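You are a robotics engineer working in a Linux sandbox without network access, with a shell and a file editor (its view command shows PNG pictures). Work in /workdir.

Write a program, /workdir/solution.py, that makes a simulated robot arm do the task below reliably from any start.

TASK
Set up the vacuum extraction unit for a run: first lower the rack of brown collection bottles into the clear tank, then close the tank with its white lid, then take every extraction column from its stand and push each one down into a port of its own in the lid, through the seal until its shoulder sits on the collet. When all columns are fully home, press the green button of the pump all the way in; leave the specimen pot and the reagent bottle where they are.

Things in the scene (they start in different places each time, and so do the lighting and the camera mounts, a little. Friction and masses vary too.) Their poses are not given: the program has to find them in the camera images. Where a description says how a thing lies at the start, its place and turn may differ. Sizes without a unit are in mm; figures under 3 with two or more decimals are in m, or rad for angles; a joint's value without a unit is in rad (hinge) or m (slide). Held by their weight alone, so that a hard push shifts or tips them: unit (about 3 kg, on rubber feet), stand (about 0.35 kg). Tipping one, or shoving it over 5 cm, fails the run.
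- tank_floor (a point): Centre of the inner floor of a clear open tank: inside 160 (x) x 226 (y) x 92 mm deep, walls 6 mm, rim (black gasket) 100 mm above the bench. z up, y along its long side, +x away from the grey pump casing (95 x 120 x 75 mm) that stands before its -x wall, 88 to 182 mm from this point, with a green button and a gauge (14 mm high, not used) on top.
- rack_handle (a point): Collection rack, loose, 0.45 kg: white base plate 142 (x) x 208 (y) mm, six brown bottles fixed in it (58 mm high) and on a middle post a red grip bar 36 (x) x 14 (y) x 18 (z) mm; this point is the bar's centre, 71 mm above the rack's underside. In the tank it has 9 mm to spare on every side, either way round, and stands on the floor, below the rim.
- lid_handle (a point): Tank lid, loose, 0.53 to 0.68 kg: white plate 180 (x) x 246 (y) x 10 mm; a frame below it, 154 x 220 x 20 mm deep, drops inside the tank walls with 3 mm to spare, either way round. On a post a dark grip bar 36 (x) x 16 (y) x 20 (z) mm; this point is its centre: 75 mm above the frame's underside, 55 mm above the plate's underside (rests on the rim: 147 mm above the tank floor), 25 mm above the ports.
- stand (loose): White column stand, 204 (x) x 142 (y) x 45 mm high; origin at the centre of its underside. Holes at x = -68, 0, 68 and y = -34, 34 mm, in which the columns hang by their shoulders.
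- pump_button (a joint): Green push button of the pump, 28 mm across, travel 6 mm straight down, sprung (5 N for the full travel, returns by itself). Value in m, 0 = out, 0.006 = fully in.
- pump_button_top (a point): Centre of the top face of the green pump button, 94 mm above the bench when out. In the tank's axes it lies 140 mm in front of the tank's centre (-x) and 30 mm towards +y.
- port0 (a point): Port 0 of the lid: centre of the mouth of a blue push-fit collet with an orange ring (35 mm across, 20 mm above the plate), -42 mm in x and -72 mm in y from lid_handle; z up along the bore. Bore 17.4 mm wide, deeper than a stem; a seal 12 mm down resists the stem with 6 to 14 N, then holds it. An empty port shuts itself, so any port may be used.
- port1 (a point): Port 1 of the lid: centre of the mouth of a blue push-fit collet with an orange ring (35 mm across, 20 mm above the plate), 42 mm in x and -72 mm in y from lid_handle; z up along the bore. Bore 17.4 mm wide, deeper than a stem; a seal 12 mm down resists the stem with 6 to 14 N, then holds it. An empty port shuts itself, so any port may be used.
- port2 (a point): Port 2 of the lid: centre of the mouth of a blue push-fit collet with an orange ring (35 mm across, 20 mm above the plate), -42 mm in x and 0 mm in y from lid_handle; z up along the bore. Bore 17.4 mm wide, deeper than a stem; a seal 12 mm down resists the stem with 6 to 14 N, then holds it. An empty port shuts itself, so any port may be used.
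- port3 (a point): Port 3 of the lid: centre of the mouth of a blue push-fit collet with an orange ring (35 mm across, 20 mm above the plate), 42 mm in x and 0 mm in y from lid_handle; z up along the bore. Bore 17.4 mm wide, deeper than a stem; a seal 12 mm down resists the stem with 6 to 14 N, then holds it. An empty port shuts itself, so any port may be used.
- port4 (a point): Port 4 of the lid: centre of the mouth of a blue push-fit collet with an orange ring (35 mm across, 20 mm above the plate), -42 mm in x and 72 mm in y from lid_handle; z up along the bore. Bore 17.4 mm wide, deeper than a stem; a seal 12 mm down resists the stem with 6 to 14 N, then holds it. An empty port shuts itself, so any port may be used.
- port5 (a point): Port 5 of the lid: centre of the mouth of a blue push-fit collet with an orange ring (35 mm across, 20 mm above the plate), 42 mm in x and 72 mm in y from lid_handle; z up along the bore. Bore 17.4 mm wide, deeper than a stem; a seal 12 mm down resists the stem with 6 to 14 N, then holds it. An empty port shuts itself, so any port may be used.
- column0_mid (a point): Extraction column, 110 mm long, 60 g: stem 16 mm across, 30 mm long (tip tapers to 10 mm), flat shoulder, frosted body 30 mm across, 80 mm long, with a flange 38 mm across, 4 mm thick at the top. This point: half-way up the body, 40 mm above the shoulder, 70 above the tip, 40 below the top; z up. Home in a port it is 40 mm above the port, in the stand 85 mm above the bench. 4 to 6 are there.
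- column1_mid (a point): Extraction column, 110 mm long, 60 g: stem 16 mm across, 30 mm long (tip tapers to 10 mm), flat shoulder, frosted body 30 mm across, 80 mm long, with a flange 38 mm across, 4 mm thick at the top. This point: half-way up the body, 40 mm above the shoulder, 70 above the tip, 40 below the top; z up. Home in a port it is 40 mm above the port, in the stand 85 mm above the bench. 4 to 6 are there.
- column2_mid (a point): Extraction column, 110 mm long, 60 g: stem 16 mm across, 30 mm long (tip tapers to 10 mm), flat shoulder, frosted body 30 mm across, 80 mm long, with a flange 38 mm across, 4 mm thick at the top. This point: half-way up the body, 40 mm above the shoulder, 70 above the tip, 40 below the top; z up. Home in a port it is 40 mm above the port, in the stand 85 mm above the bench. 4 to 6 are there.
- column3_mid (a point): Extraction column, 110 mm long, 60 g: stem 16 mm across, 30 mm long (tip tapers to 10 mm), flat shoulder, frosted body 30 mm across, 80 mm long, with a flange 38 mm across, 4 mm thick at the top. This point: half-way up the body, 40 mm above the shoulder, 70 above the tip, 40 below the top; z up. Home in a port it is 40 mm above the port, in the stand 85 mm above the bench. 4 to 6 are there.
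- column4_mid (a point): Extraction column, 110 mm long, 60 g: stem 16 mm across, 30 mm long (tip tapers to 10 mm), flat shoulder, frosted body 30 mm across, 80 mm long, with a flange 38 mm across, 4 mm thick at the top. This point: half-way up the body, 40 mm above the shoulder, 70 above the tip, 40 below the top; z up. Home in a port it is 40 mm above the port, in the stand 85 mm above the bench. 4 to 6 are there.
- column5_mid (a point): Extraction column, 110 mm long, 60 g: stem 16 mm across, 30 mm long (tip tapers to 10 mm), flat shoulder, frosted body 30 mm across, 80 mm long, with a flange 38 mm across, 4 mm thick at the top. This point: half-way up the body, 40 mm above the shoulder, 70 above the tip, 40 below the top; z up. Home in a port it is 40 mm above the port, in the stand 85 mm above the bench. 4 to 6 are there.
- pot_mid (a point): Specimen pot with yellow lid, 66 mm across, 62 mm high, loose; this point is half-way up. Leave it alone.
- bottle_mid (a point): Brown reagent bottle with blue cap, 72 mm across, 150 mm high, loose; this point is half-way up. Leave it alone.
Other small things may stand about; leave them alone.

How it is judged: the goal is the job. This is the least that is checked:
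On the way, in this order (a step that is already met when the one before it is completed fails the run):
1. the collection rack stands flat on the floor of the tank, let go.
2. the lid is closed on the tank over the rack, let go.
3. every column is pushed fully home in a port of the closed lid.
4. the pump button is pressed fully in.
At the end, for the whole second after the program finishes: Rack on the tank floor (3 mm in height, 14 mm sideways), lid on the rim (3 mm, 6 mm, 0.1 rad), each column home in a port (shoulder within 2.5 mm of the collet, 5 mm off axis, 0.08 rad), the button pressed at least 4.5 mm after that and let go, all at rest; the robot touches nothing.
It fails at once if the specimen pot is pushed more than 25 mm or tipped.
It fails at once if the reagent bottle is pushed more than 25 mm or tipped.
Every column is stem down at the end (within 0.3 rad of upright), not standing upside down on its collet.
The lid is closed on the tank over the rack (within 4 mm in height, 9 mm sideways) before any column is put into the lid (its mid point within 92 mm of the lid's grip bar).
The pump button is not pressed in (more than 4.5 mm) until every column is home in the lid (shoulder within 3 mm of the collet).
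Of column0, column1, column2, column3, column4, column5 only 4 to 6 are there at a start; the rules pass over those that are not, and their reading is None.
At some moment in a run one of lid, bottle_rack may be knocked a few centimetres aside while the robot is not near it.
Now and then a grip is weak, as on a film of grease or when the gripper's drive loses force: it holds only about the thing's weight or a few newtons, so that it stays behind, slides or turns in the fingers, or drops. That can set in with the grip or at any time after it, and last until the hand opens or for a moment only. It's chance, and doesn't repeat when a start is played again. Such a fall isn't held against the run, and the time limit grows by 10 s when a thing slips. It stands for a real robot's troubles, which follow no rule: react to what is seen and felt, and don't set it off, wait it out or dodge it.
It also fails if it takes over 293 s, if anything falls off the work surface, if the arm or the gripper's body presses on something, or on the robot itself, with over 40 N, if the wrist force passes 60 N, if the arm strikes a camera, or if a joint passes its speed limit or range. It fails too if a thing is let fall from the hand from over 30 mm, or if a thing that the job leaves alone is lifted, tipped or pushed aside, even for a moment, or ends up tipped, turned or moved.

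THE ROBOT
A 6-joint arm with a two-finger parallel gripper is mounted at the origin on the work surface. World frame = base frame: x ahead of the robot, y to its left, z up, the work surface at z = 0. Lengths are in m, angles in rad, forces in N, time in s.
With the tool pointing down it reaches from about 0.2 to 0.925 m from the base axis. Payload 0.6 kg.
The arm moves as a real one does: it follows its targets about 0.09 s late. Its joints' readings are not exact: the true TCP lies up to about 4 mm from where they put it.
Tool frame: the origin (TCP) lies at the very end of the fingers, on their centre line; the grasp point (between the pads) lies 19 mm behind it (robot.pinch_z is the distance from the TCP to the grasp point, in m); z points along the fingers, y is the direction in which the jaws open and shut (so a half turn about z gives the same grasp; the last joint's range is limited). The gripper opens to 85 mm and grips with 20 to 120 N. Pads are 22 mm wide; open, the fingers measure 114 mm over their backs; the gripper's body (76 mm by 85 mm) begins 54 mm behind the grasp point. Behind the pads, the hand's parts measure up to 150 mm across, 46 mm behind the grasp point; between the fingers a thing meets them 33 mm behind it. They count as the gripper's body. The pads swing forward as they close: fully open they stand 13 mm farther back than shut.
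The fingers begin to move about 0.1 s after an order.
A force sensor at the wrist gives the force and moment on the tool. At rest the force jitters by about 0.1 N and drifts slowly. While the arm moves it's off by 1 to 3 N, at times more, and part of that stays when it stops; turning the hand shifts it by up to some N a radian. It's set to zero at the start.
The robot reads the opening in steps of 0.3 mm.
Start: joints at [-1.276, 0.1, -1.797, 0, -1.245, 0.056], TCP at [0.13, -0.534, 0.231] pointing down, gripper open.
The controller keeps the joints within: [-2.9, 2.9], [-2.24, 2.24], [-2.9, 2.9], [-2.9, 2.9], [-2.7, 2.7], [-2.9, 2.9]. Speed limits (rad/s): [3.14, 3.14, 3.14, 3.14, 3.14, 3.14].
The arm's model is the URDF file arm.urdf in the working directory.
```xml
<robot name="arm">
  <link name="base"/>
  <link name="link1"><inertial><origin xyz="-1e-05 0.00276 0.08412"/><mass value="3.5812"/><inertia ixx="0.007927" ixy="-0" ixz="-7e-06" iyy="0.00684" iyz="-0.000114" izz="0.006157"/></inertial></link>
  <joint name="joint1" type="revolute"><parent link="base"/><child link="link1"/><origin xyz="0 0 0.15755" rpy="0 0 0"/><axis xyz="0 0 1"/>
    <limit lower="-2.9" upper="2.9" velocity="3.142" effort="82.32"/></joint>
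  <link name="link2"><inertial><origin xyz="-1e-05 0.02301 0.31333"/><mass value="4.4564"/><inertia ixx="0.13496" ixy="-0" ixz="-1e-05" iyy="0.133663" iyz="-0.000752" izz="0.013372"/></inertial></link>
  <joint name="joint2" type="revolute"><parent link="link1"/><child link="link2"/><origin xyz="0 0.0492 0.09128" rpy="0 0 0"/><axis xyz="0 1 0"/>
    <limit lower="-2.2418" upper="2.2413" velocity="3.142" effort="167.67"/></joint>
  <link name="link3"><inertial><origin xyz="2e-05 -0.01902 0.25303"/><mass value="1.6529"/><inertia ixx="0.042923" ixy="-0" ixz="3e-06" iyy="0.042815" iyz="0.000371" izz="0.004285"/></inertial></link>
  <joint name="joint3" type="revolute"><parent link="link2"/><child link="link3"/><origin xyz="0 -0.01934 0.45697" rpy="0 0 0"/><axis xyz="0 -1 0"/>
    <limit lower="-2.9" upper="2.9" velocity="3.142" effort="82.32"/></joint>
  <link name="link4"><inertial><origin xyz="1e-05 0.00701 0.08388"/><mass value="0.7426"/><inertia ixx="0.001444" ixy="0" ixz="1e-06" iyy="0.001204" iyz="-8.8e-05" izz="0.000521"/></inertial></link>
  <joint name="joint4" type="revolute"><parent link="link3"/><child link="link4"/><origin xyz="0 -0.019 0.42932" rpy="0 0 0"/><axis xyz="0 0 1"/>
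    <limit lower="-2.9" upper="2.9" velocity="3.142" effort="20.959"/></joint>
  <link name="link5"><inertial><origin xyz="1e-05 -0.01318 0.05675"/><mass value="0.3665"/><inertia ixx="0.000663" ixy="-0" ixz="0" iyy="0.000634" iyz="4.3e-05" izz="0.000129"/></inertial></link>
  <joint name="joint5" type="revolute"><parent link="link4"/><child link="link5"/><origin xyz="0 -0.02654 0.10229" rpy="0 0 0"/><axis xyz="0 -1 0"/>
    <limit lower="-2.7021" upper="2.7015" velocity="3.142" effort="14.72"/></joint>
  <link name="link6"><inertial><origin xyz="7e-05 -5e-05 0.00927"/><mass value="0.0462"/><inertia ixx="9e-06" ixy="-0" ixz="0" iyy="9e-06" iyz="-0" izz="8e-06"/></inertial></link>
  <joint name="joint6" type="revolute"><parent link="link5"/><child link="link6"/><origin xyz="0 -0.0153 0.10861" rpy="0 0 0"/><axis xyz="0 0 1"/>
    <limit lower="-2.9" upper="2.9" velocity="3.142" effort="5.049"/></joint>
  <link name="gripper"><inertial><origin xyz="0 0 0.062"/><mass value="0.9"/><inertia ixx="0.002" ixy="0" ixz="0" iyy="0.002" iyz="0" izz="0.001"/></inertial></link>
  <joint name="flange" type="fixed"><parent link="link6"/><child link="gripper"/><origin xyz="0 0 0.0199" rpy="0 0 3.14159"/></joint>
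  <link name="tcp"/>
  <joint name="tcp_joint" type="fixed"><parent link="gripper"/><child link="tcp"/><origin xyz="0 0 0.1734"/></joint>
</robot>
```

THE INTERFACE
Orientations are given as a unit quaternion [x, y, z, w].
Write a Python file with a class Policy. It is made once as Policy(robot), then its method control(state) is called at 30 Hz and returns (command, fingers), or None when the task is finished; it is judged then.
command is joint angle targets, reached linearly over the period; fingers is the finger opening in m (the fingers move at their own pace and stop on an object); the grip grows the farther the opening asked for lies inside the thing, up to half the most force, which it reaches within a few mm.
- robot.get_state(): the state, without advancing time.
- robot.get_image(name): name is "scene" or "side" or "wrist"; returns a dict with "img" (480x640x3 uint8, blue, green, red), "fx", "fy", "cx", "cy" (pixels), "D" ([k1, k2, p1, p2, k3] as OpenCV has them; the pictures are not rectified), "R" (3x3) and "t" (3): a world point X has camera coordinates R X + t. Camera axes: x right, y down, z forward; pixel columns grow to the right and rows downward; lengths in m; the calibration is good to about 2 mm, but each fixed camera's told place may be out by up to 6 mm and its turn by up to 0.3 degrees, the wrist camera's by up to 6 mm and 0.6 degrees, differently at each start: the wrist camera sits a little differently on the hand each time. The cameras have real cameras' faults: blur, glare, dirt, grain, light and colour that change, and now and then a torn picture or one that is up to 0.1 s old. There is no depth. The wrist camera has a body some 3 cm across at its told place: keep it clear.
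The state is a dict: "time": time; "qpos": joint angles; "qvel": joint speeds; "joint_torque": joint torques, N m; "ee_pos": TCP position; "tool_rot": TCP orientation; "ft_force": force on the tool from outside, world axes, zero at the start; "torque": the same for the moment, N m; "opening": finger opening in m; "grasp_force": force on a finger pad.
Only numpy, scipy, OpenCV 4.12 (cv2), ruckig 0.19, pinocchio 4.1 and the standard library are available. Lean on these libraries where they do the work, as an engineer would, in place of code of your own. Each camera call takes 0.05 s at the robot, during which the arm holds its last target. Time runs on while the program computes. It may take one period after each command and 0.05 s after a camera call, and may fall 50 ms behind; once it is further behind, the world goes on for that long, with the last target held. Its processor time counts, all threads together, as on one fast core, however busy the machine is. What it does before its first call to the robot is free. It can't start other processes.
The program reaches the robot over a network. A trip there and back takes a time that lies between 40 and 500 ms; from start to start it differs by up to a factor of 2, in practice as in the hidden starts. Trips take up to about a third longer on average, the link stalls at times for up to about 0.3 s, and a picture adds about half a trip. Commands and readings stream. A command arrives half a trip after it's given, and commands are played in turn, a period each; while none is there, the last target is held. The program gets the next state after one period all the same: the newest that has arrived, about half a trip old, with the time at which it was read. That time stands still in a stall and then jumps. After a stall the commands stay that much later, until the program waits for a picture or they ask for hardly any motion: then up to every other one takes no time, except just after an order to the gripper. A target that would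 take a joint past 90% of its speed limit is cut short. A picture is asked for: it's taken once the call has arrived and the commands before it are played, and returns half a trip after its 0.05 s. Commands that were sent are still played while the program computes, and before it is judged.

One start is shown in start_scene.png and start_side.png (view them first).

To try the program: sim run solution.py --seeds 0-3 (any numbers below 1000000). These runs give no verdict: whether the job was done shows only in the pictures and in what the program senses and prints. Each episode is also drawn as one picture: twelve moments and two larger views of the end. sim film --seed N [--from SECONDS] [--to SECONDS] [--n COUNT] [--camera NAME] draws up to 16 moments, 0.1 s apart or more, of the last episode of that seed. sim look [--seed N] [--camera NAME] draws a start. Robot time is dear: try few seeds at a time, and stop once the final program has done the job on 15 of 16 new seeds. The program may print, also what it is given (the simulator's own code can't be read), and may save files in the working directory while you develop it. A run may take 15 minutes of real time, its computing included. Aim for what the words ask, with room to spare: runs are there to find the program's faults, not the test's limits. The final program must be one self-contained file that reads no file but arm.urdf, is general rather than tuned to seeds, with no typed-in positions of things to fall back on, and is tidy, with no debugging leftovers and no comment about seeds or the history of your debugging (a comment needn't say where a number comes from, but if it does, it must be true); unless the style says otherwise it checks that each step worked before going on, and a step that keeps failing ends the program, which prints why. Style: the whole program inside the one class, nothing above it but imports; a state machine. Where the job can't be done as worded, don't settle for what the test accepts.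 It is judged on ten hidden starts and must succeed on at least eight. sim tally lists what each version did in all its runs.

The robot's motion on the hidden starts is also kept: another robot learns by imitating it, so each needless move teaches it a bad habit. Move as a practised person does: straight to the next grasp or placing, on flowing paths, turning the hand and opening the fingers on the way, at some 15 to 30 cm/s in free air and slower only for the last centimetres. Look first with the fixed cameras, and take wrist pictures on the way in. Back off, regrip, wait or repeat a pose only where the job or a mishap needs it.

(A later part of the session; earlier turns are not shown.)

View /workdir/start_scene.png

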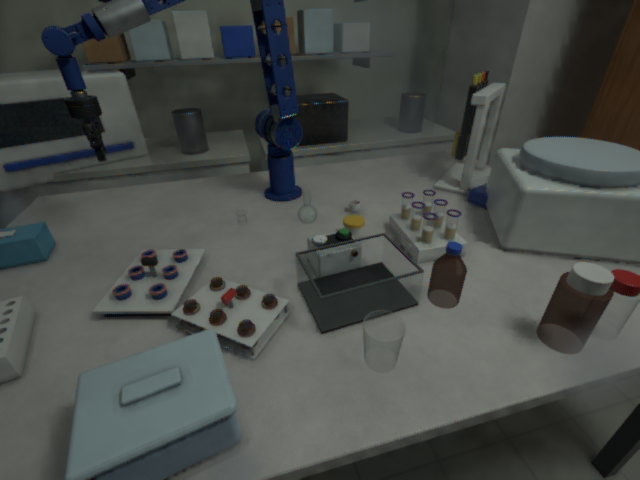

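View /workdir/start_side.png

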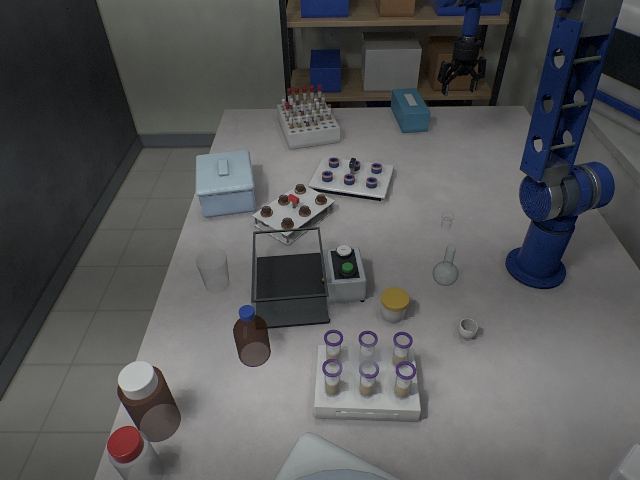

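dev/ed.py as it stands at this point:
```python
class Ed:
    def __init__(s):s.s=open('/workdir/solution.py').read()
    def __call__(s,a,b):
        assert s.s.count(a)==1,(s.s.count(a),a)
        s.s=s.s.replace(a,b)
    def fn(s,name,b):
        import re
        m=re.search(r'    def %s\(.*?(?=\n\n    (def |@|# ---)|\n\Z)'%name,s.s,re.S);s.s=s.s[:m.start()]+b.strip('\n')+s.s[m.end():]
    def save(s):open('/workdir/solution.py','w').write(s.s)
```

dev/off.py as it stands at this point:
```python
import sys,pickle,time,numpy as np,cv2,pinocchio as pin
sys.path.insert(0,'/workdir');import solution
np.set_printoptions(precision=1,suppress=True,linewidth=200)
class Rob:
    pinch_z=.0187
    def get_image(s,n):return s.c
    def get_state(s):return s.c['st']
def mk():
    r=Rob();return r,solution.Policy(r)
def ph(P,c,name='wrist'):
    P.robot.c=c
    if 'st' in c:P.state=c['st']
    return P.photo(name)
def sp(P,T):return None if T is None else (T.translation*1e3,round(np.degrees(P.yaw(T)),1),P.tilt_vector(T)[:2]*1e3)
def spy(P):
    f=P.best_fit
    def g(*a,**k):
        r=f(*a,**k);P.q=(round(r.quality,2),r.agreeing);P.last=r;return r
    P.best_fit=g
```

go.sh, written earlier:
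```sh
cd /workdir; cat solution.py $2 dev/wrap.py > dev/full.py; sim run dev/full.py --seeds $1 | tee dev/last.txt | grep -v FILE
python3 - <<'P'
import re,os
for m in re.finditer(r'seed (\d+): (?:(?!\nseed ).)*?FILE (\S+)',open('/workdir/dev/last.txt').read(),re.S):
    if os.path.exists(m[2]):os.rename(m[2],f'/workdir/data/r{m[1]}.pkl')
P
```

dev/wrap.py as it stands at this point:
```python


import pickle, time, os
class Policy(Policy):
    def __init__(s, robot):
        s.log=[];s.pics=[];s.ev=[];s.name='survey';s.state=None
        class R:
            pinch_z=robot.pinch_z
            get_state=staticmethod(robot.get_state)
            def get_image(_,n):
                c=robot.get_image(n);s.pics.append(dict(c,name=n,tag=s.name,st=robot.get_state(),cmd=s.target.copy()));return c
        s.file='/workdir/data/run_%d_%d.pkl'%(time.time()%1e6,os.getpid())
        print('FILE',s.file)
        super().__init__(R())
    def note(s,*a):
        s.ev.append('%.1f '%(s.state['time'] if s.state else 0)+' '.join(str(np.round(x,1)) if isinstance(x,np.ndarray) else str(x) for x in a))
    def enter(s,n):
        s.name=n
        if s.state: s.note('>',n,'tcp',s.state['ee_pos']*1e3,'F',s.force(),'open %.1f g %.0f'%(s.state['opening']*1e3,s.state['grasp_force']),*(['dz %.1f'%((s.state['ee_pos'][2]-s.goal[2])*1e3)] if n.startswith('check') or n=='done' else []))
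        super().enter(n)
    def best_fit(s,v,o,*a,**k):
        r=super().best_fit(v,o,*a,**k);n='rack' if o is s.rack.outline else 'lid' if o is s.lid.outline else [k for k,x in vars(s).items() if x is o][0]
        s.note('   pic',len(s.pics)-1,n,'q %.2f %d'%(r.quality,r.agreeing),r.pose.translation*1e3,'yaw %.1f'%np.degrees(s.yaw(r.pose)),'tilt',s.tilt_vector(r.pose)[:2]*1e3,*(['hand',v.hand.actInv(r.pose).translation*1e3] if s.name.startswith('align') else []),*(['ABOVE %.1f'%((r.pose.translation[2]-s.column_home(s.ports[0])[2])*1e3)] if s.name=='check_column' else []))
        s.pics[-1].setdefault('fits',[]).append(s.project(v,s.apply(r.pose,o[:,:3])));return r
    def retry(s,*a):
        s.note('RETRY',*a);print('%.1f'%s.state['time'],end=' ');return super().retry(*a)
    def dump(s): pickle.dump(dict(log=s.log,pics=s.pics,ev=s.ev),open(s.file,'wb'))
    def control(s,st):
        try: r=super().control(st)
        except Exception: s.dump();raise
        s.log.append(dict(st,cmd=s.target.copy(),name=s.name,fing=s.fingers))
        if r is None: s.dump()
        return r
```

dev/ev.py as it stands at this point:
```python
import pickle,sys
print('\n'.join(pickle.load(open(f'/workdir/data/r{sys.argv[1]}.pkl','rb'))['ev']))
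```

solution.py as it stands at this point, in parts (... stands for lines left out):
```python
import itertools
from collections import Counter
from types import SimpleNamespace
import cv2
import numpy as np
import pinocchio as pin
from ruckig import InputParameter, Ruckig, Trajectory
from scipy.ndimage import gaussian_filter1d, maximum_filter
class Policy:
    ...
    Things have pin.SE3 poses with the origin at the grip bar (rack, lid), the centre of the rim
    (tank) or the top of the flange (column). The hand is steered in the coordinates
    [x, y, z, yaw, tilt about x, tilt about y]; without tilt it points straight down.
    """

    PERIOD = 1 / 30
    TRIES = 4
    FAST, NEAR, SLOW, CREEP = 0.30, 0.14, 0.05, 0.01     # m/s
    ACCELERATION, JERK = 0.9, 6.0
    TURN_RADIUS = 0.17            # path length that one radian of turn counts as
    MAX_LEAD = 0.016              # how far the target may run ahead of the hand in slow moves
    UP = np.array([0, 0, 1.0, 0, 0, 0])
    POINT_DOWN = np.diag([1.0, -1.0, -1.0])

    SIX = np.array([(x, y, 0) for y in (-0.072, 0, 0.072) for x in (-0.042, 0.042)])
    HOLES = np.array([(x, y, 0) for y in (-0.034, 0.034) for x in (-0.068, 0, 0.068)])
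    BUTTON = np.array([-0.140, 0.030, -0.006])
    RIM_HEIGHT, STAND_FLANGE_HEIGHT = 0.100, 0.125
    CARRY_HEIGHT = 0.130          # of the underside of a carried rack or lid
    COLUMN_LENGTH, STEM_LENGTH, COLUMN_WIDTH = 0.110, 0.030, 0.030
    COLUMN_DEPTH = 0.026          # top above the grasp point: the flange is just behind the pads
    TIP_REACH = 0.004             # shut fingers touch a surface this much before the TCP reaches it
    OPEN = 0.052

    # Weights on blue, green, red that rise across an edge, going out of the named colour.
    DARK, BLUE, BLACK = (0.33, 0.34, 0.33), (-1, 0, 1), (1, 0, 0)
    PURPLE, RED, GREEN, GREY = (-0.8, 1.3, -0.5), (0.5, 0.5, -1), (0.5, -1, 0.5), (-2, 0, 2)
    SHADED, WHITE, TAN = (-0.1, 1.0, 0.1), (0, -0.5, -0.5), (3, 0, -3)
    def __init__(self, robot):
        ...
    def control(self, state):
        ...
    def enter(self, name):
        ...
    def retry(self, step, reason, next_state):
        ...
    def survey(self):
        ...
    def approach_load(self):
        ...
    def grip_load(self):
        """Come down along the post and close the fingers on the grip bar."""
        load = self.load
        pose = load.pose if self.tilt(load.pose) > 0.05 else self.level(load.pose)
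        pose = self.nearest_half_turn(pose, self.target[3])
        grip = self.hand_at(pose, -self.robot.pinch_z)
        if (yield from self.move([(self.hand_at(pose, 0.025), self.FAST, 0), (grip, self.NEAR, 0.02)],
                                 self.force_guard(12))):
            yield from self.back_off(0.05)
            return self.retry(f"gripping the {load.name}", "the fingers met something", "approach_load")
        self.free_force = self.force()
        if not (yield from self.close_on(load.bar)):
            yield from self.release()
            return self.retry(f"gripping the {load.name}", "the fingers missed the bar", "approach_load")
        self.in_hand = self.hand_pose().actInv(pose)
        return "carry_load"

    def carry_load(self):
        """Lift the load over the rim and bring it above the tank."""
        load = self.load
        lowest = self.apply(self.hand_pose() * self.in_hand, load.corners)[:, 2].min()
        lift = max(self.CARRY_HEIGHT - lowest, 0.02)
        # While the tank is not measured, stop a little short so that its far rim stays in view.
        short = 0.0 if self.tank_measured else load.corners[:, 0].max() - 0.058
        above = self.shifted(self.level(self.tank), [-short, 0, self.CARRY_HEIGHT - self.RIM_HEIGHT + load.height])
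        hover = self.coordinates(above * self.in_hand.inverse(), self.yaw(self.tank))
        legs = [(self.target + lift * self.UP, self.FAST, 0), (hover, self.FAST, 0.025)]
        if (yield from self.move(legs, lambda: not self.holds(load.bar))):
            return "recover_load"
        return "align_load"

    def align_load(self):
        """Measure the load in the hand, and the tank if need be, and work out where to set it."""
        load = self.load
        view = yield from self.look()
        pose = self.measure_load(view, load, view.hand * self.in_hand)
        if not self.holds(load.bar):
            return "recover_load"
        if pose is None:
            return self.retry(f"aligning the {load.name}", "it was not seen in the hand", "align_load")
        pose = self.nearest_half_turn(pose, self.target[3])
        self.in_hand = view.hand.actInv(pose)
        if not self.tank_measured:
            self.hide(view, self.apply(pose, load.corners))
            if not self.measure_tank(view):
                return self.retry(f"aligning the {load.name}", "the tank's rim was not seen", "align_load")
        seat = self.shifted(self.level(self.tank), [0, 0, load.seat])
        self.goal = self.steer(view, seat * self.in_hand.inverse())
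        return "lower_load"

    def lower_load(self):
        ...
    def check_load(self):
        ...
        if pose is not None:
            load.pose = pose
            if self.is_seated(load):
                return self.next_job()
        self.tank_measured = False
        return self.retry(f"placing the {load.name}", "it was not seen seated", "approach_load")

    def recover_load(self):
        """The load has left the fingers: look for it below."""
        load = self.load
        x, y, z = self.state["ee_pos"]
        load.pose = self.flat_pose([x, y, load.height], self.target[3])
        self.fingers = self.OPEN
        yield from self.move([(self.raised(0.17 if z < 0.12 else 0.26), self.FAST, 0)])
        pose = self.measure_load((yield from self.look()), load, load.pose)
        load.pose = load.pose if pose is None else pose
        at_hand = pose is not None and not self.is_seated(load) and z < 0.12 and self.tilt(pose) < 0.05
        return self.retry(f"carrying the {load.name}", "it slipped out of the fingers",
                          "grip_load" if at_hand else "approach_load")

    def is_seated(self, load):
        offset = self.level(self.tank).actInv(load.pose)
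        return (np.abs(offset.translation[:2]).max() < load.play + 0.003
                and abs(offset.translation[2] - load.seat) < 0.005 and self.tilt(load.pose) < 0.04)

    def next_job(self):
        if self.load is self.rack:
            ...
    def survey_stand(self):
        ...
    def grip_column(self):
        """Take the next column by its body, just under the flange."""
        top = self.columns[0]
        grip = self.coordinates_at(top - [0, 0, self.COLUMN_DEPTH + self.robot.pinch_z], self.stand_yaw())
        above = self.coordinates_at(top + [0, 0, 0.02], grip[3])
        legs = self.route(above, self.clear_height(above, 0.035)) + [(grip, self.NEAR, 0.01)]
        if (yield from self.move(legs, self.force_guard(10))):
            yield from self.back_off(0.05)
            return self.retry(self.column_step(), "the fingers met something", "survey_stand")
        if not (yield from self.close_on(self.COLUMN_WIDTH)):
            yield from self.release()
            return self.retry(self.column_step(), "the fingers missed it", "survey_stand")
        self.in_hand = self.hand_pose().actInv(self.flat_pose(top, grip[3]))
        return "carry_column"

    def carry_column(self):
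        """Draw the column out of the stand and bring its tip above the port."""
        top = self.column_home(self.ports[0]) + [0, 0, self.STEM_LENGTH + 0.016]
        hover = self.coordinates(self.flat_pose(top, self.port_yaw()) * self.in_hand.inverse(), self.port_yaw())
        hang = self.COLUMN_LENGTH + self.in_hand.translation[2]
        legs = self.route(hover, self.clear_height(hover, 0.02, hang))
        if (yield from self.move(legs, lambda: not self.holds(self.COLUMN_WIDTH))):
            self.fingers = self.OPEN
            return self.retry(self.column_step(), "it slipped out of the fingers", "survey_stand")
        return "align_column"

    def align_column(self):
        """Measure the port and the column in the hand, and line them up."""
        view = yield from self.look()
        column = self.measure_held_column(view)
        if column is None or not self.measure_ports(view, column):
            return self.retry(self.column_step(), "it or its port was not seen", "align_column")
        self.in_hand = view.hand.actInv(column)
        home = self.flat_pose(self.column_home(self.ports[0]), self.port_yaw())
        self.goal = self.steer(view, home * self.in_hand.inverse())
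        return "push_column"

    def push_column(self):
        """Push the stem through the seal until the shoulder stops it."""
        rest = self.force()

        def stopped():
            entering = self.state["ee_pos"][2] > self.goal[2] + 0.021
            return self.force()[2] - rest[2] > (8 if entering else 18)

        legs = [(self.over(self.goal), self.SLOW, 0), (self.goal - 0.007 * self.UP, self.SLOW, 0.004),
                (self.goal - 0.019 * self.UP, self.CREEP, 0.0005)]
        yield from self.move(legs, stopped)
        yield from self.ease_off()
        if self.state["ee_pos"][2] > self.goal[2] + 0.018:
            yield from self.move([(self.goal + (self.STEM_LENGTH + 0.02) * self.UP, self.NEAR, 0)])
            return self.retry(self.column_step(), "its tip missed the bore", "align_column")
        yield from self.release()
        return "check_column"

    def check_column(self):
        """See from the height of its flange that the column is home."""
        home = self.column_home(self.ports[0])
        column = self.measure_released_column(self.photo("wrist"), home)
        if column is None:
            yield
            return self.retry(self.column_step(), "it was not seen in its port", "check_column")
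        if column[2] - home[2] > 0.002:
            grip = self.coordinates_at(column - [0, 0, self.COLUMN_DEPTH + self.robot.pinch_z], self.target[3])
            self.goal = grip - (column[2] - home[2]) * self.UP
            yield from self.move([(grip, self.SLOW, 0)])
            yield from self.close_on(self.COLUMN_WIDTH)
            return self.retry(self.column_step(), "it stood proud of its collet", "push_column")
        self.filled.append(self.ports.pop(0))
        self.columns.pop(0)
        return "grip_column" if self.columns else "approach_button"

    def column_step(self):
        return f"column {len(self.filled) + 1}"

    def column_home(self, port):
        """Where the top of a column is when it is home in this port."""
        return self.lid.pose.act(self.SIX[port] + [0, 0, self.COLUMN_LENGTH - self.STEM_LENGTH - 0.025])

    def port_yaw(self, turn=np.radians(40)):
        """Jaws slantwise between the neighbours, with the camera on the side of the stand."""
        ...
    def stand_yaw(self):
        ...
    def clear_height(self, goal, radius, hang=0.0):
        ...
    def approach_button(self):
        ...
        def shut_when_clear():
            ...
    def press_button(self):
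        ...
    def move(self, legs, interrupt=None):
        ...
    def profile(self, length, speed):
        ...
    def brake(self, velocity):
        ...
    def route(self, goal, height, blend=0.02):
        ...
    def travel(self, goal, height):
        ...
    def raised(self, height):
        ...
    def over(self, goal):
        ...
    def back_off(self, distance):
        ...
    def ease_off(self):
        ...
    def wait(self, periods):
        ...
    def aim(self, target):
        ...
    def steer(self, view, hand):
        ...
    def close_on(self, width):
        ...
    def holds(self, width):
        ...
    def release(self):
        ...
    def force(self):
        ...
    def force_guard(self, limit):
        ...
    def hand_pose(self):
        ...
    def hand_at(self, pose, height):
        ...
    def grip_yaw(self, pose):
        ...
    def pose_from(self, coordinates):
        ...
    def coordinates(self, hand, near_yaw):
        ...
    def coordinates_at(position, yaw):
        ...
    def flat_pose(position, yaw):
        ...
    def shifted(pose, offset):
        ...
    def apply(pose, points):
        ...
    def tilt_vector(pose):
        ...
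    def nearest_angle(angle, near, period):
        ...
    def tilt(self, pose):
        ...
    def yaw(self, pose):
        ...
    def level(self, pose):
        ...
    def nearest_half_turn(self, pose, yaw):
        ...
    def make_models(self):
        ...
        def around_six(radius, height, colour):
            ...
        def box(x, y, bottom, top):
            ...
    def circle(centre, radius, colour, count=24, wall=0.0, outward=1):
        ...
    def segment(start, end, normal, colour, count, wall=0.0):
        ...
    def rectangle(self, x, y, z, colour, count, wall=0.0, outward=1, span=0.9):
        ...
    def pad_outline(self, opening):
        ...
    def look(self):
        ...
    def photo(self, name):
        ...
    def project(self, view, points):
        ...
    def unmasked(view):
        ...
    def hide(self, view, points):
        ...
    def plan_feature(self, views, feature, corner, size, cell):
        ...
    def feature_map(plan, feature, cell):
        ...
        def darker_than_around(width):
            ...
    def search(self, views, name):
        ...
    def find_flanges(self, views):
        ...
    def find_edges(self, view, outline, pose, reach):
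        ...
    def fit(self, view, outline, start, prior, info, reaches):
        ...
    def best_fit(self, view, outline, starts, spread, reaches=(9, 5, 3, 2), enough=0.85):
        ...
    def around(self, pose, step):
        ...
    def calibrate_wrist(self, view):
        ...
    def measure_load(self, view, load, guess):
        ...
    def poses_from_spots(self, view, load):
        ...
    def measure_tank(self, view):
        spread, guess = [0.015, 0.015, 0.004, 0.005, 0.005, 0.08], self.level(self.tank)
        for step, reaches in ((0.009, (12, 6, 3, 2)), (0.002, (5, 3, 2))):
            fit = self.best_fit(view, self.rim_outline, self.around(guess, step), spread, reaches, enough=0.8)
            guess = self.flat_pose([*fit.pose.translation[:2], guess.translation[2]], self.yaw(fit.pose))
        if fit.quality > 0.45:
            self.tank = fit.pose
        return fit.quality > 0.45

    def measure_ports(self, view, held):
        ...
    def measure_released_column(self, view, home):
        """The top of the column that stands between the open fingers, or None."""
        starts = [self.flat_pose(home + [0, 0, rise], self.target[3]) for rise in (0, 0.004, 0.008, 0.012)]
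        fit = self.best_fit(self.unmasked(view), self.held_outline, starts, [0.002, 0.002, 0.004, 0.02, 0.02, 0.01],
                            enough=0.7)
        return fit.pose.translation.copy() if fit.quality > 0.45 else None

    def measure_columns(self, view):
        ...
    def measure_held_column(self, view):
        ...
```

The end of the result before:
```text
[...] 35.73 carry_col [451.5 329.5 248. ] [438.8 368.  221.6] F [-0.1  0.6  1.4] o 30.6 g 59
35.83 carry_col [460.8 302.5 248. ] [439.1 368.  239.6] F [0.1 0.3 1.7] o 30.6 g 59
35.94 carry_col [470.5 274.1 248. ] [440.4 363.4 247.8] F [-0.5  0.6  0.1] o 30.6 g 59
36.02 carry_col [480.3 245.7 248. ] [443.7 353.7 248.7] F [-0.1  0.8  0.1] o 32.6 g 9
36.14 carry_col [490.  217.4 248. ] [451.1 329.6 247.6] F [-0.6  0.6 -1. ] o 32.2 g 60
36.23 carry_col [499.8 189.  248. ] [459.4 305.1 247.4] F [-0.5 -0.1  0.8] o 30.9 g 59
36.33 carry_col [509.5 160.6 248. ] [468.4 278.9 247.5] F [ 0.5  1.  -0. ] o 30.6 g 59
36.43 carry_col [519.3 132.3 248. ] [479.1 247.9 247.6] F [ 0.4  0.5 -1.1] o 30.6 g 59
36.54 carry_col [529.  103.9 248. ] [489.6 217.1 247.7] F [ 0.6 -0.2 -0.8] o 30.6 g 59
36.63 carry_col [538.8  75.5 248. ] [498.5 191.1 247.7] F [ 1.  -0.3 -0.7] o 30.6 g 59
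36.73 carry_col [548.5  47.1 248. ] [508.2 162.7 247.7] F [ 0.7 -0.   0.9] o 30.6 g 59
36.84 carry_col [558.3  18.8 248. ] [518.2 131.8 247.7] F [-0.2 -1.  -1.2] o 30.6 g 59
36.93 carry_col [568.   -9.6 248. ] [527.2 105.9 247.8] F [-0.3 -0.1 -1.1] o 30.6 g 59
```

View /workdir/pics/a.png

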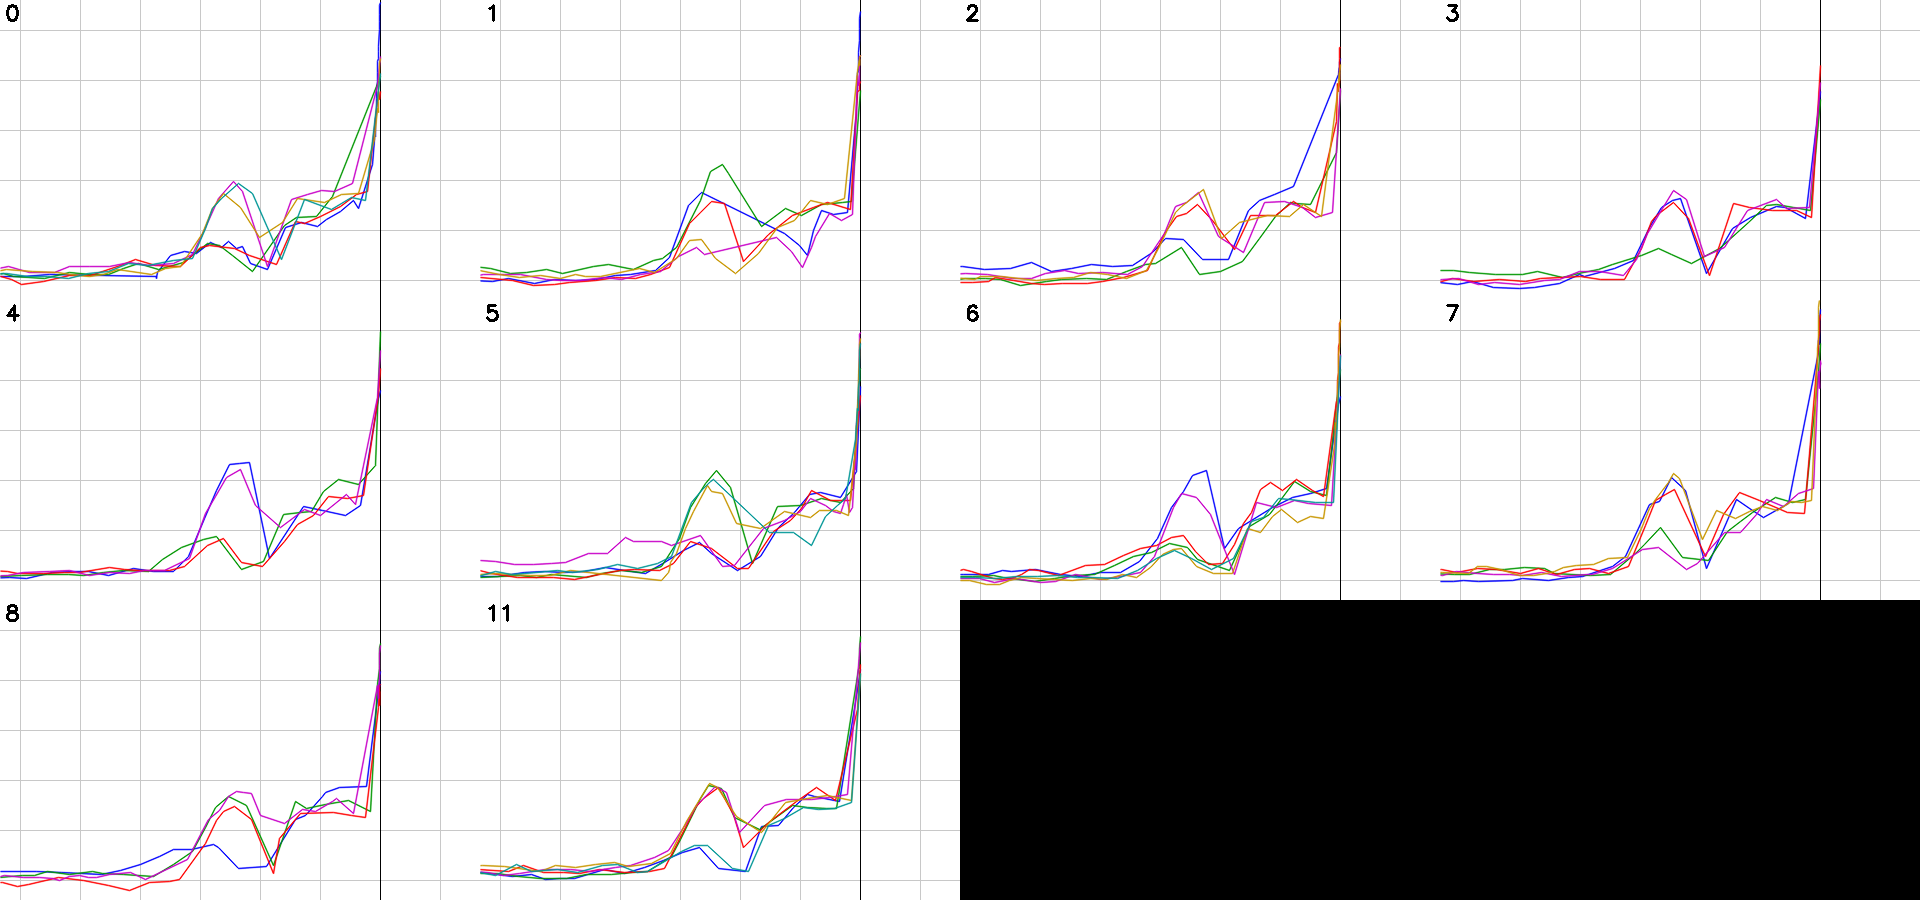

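```bash
cd /workdir; cat > dev/x1.py <<'E'


class Policy(Policy):
    def approach_load(s):
        s.lid.pose=s.level(s.lid.pose)
        yield
        return 'survey_stand'
    def grip_column(s):
        top=s.columns[0];yaw=s.stand_yaw()
        at=lambda d:s.coordinates_at(top-[0,0,d+s.robot.pinch_z],yaw)
        yield from s.move([(s.coordinates_at(top+[0,0,.02],yaw),.3,0),(at(.005),.1,.01)])
        for d,lo in((5,33),(12,28),(18,26),(26,26),(30,28),(33,30),(36,30),(40,30),(44,30),(48,30)):
            s.fingers=.048;yield from s.wait(10);yield from s.move([(at(d/1e3),.1,0)]);o=[]
            for w in np.arange(41,lo-.1,-1):
                s.fingers=w/1e3;yield from s.wait(11);o.append('%d:%.1f/%.0f'%(w,s.state['opening']*1e3,s.state['grasp_force']))
                open('/workdir/data/x1.txt','a').write(('\nd=%d '%d if w==41 else ' ')+o[-1])
            s.photo('wrist');s.dump()
        return 'done'
E
rm -f data/x1.txt; bash dev/go.sh 4 dev/x1.py; cat data/x1.txt
```

```text
seed 4: stopped at 46.00 s: the arm or the gripper's body pressed on something with over 40 N (gripper body on column0_c2) (46.0 s, 0.12 s of it while the program computed)
  peaks (forces smoothed over 0.04 s; joint_speed as a share of its limit): {'wrist_N': 5.04, 'joint_speed': 0.32}
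  printed:
seed 4 drawn, picture: /workdir/pics/film_35_4.png
1 run

d=5 41:41.1/0 40:40.1/0 39:39.2/0 38:38.2/0 37:37.2/6 36:36.2/15 35:35.5/26 34:34.9/37 33:33.9/50
d=12 41:41.1/0 40:40.1/0 39:39.2/0 38:38.2/0 37:37.2/6 36:36.2/15 35:35.5/27 34:34.9/39 33:34.2/52 32:33.9/59 31:33.9/59 30:33.9/59 29:33.9/59 28:33.9/59
d=18 41:41.1/0 40:40.1/0 39:39.2/0 38:38.2/0 37:37.2/6 36:36.2/16 35:35.5/27 34:34.9/40 33:34.2/54 32:33.9/59 31:33.9/59 30:33.9/59 29:33.9/59 28:33.9/59 27:33.9/59 26:33.9/59
d=26 41:41.1/0 40:40.1/0 39:39.2/0 38:38.2/0 37:36.8/0 36:35.9/0 35:34.9/0 34:34.2/4 33:33.2/14 32:32.6/25 31:31.9/38 30:30.9/52 29:30.6/59 28:30.6/59 27:30.6/59 26:30.6/59
d=30 41:41.1/0 40:40.1/0 39:39.2/0 38:38.2/0 37:36.8/0 36:35.9/0 35:34.9/0 34:34.2/4 33:33.2/13 32:32.6/24 31:32.6/23 30:31.6/35 29:30.9/47 28:30.6/56
d=33 41:41.1/0 40:40.1/0 39:39.2/0 38:38.2/0 37:37.2/0 36:36.5/0 35:35.2/0 34:34.2/0 33:33.6/2 32:32.6/4 31:31.9/6 30:30.9/8
d=36 41:41.1/0 40:40.1/0 39:39.2/0 38:38.2/0 37:36.8/0 36:35.9/0 35:34.9/0 34:33.9/0 33:32.9/0 32:32.2/0 31:31.3/0
```

```bash
cd /workdir; python3 - <<'E'
s=open('dev/x1.py').read()
a=s.index('        for d,lo');s=s[:a]+'''        for d in (24,25,28,30,31,32,34,36,38,39,40,41,42,43,44,46,48):
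            s.fingers=.044;yield from s.wait(8);yield from s.move([(at(d/1e3),.1,0)]);s.fingers=.032;yield from s.wait(16)
            open('/workdir/data/x1.txt','a').write('d=%d %.1f/%.0f\\n'%(d,s.state['opening']*1e3,s.state['grasp_force']))
        return 'done'
'''
open('dev/x1.py','w').write(s)
s=open('dev/wrap.py').read()
s=s.replace("        super().enter(n)\n","        super().enter(n)\n")
s=s.replace("    def dump(s): pickle.dump(dict(log=s.log,pics=s.pics,ev=s.ev),open(s.file,'wb'))","""    done=(0,0,0)
    def dump(s):
        a,b,c=s.done;s.done=(len(s.log),len(s.pics),len(s.ev))
        with open(s.file,'ab') as f:pickle.dump(dict(log=s.log[a:],pics=s.pics[b:],ev=s.ev[c:]),f)""")
s=s.replace("name=s.name,fing=s.fingers))\n        if r is None: s.dump()","name=s.name,fing=s.fingers,**({} if s.goal is None else dict(goal=s.goal))))\n        s.dump()")
open('dev/wrap.py','w').write(s)
s=open('dev/go.sh').read()
s=s.replace("    if os.path.exists(m[2]):os.rename(m[2],f'/workdir/data/r{m[1]}.pkl')","""    import pickle
    D=dict(log=[],pics=[],ev=[]);f=open(m[2],'rb')
    try:
        while 1:
            for k,v in pickle.load(f).items():D[k]+=v
    except Exception:pass
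    pickle.dump(D,open(f'/workdir/data/r{m[1]}.pkl','wb'));os.remove(m[2])""")
open('dev/go.sh','w').write(s)
E
rm -f data/x1.txt; python3 dev/ev.py 8 | head -12; bash dev/go.sh 3 dev/x1.py; cat data/x1.txt
```

```text
0.8 > approach_load tcp [ 129.9 -533.8  230.6] F [ 0.2  0.1 -0. ] open 85.5 g 0
3.0    pic 3 rack q 0.87 222 [ 582.7 -403.2   69.3] yaw -51.1 tilt [ 5.5 -8.4]
3.0 > grip_load tcp [ 568.  -407.5  162.8] F [ 0.1 -0.1  0.2] open 52.0 g 0
5.0 > carry_load tcp [ 582.6 -403.1   50.2] F [ 0.9 -0.1 -1.8] open 13.2 g 62
7.8 > align_load tcp [606.   81.4 181.7] F [ 1.4  2.  -4.1] open 13.2 g 61
7.9    pic 4 rack q 0.70 119 [608.1  89.2 201.8] yaw 6.0 tilt [-7.  9.] hand [  0.7  -0.2 -20. ]
7.9    pic 4 rack q 0.70 120 [608.1  89.2 201.8] yaw 6.0 tilt [-7.4  9.4] hand [  0.7  -0.2 -20. ]
7.9    pic 4 rim_outline q 0.88 87 [626.   90.7  94.2] yaw 5.2 tilt [-0.2  0.5] hand [18.7  0.2 87.6]
7.9    pic 4 rim_outline q 0.88 87 [626.   90.7  94.2] yaw 5.2 tilt [-0.2  0.5] hand [18.7  0.2 87.6]
7.9 > lower_load tcp [607.   88.7 181.8] F [ 1.1  1.3 -4.3] open 13.2 g 61
10.7 > check_load tcp [626.5  90.2  58.6] F [0.9 0.3 0.4] open 41.1 g 0 dz 5.2
11.7    pic 5 rim_outline q 0.89 186 [625.   94.   99.6] yaw 5.2 tilt [-0.3 -1.8]
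seed 3: stopped at 19.38 s: the arm or the gripper's body pressed on something with over 40 N (gripper body on column2_c2) (19.38 s, 0.12 s of it while the program computed)
  peaks (forces smoothed over 0.04 s; joint_speed as a share of its limit): {'wrist_N': 4.11, 'joint_speed': 0.3}
  printed:
seed 3 drawn, picture: /workdir/pics/film_36_3.png
1 run
d=24 32.6/25
d=25 32.6/27
d=28 32.6/25
d=30 32.6/25
d=31 32.6/20
d=32 32.2/16
d=34 32.2/1
d=36 32.2/0
d=38 32.2/0
d=39 32.2/0
d=40 32.2/0
d=41 32.2/0
```

```bash
cd /workdir; cat > dev/e3.py <<'E'
from ed import Ed
r=Ed()
r('FAST, NEAR, SLOW, CREEP = 0.30, 0.14, 0.05, 0.01     # m/s','FAST, NEAR, SLOW, PUSH, CREEP = 0.30, 0.14, 0.05, 0.025, 0.01     # m/s')
r('''    COLUMN_LENGTH, STEM_LENGTH, COLUMN_WIDTH = 0.110, 0.030, 0.030
    COLUMN_DEPTH = 0.026          # top above the grasp point: the flange is just behind the pads
''','''    COLUMN_LENGTH, STEM_LENGTH = 0.110, 0.030
    COLUMN_DEPTH = 0.025          # top above the grasp point: the flange is just behind the pads
    COLUMN_GRIP = 0.032           # about 25 N; in a harder grip a sliding flange jams in the finger links
    SEAL_HEIGHT = 0.015           # how far above home a column first meets the seal
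''')
r.fn('close_on','''
    def close_to(self, opening):
        """Close the fingers; true if they have met something."""
        self.fingers = opening
        for _ in range(40):
            yield
            if self.state["grasp_force"] > 15:
                return True
        return False
''')
r.fn('holds','''
    def holds(self, load):
        return self.state["opening"] > load.bar - 0.006
''')
r.s=r.s.replace('self.holds(load.bar)','self.holds(load)')
r('''        if not (yield from self.close_on(load.bar)):
''','''        if not (yield from self.close_to(load.bar - 0.012)) or abs(self.state["opening"] - load.bar) > 0.006:
''')
r('if not (yield from self.close_on(self.COLUMN_WIDTH)):','if not (yield from self.close_to(self.COLUMN_GRIP)):')
r('''        legs = self.route(hover, self.clear_height(hover, 0.02, hang))
        if (yield from self.move(legs, lambda: not self.holds(self.COLUMN_WIDTH))):
            self.fingers = self.OPEN
            return self.retry(self.column_step(), "it slipped out of the fingers", "survey_stand")
''','''        yield from self.travel(hover, self.clear_height(hover, 0.02, hang))
''')
r('''        if column is None or not self.measure_ports''','''        if column is None and self.state["grasp_force"] < 1:
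            return self.retry(self.column_step(), "it slipped out of the fingers", "survey_stand")
        if column is None or not self.measure_ports''')
r.fn('push_column','''
    def push_column(self):
        """Push the stem through the seal until the shoulder stops it, or the column slides in the hand."""
        rest, grip = self.force(), self.state["grasp_force"]

        def height():
            return self.state["ee_pos"][2] - self.goal[2]

        def sliding():
            # The pads lose their load as the flange moves up past them.
            return height() < -0.005 or height() < self.SEAL_HEIGHT and self.state["grasp_force"] < 0.6 * max(grip, 15)

        def stopped():
            return sliding() or self.force()[2] - rest[2] > (8 if height() > 0.021 else 17)

        seal = min(self.SEAL_HEIGHT, self.target[2] - self.goal[2])
        legs = [(self.over(self.goal), self.SLOW, 0), (self.goal + seal * self.UP, self.SLOW, 0.004),
                (self.goal - 0.007 * self.UP, self.PUSH, 0.001), (self.goal - 0.016 * self.UP, self.CREEP, 0.0005)]
        yield from self.move(legs, stopped)
        if sliding():
            self.fingers = self.OPEN
            yield from self.wait(4)
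            yield from self.move([(self.goal + self.SEAL_HEIGHT * self.UP, self.NEAR, 0)])
            yield from self.wait(4)
        elif height() > 0.019:
            yield from self.move([(self.goal + (self.STEM_LENGTH + 0.016) * self.UP, self.NEAR, 0)])
            return self.retry(self.column_step(), "its tip missed the bore", "align_column")
        else:
            yield from self.ease_off()
            yield from self.release()
        return "check_column"
''')
r('''            grip = self.coordinates_at(column - [0, 0, self.COLUMN_DEPTH + self.robot.pinch_z], self.target[3])
            self.goal = grip - (column[2] - home[2]) * self.UP
            yield from self.move([(grip, self.SLOW, 0)])
            yield from self.close_on(self.COLUMN_WIDTH)
''','''            self.goal = self.column_grip(home, self.target[3])
            yield from self.move([(self.column_grip(column, self.target[3]), self.NEAR, 0)])
            yield from self.close_to(self.COLUMN_GRIP)
            yield from self.wait(2)
''')
r('grip = self.coordinates_at(top - [0, 0, self.COLUMN_DEPTH + self.robot.pinch_z], self.stand_yaw())','grip = self.column_grip(top, self.stand_yaw())')
r('''    def column_home(''','''    def column_grip(self, top, yaw):
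        return self.coordinates_at(top - [0, 0, self.COLUMN_DEPTH + self.robot.pinch_z], yaw)

    def column_home(''')
r('"""Take the next column by its body, just under the flange."""','"""Take the next column from above, with the pads just under its flange."""')
r('''        starts = [self.flat_pose(home + [0, 0, rise], self.target[3]) for rise in (0, 0.004, 0.008, 0.012)]
        fit = self.best_fit(self.unmasked(view), self.held_outline, starts, [0.002, 0.002, 0.004, 0.02, 0.02, 0.01],
                            enough=0.7)
''','''        starts = [self.flat_pose(home + [0, 0, rise], self.target[3]) for rise in (0, 0.015, 0.010, 0.005)]
        starts += self.around(starts[1], 0.004)[1:]
        fit = self.best_fit(self.unmasked(view), self.held_outline, starts, [0.002, 0.002, 0.004, 0.02, 0.02, 0.01],
                            enough=0.65)
''')
r.fn('recover_load','''
    def recover_load(self):
        """The load has left the fingers: look for it below."""
        load = self.load
        below = self.flat_pose([*self.state["ee_pos"][:2], load.height], self.target[3])
        self.fingers = self.OPEN
        yield from self.move([(self.raised(0.17), self.FAST, 0)])
        pose = self.measure_load((yield from self.look()), load, below)
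        load.pose = below if pose is None else pose
        at_hand = (pose is not None and not self.is_seated(load) and self.tilt(pose) < 0.05
                   and np.linalg.norm(pose.translation[:2] - self.target[:2]) < 0.04
                   and self.target[2] - pose.translation[2] > 0.03)
        return self.retry(f"carrying the {load.name}", "it slipped out of the fingers",
                          "grip_load" if at_hand else "approach_load")
''')
r('''        spread, guess = [0.015, 0.015, 0.004, 0.005, 0.005, 0.08], self.level(self.tank)
        for step, reaches in ((0.009, (12, 6, 3, 2)), (0.002, (5, 3, 2))):
            fit = self.best_fit(view, self.rim_outline, self.around(guess, step), spread, reaches, enough=0.8)
            guess = self.flat_pose([*fit.pose.translation[:2], guess.translation[2]], self.yaw(fit.pose))
''','''        """Fit the rim, at first at its known height, so that inner and outer edges are not confused."""
        fit = self.best_fit(view, self.rim_outline, self.around(self.level(self.tank), 0.008),
                            [0.015, 0.015, 0.00005, 0.0005, 0.0005, 0.08], reaches=(12, 6, 3, 2), enough=0.9)
        fit = self.best_fit(view, self.rim_outline, [fit.pose], [0.005, 0.005, 0.002, 0.005, 0.005, 0.02], (3, 2, 2))
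''')
r.save()
E
python3 dev/e3.py; cat > dev/t3.py <<'E'
from off import *
import glob
for f in sorted(glob.glob('data/r[0-9]*.pkl')):
    d=pickle.load(open(f,'rb'))['pics'];al=[i for i,c in enumerate(d) if c['tag']=='align_load'];ck=[c for c in d if c['tag']=='check_load']
    if not ck:continue
    r,P=mk();spy(P);vs=[ph(P,d[0],'scene'),ph(P,d[1],'side')];T0=P.search(vs,'tank');P.calibrate_wrist(ph(P,d[2]));P.calibrate_wrist(ph(P,d[3]))
    P.tank=T0;P.measure_tank(ph(P,ck[0]));T=P.tank;o=[]
    for k in range(6):
        v=ph(P,d[al[0]]);pose=P.measure_load(v,P.rack,v.hand*pin.SE3(P.POINT_DOWN,np.array([0,0,-.02])));P.hide(v,P.apply(pose,P.rack.corners))
        P.tank=T0 if k==0 else P.flat_pose(T.translation+np.random.uniform(-1,1,3)*[.014,.014,.002],P.yaw(T)+np.random.uniform(-.07,.07));t=time.time();P.measure_tank(v)
        o.append('%.1f/%.2f'%(np.linalg.norm(P.tank.translation-T.translation)*1e3,P.q[0]))
    print(f,(T0.translation-T.translation)*1e3,*o,round(time.time()-t,2))
E
python3 dev/t3.py
```

```text
data/r0.pkl [-6.2 10.7  0.8] 6.2/0.61 0.4/0.85 0.4/0.85 17.5/0.34 0.4/0.85 0.4/0.85 0.04
data/r1.pkl [-1.7  0.2  0.5] 0.2/0.80 0.1/0.80 0.1/0.80 0.2/0.80 6.9/0.64 0.2/0.80 0.04
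data/r11.pkl [ 1.2 -2.3  0.8] 0.2/0.80 17.8/0.42 6.8/0.63 0.2/0.80 14.0/0.40 0.3/0.80 0.05
data/r2.pkl [3.9 5.9 0.5] 0.5/0.79 0.4/0.79 0.3/0.79 0.3/0.79 0.6/0.79 0.5/0.79 0.04
data/r5.pkl [-0.3  4.4  0.6] 0.2/0.91 0.2/0.91 0.2/0.91 0.2/0.91 0.2/0.91 0.2/0.91 0.05
data/r6.pkl [0.8 4.6 0.5] 0.1/0.80 0.1/0.80 0.1/0.80 0.2/0.80 0.1/0.80 6.4/0.56 0.04
data/r7.pkl [-2.6  7.8  0.4] 0.4/1.00 0.4/1.00 0.4/1.00 0.4/1.00 0.4/1.00 0.4/1.00 0.04
data/r8.pkl [-4.  -4.   0.4] 0.3/0.89 0.4/0.89 6.1/0.74 0.3/0.89 7.4/0.59 0.4/0.89 0.04
```

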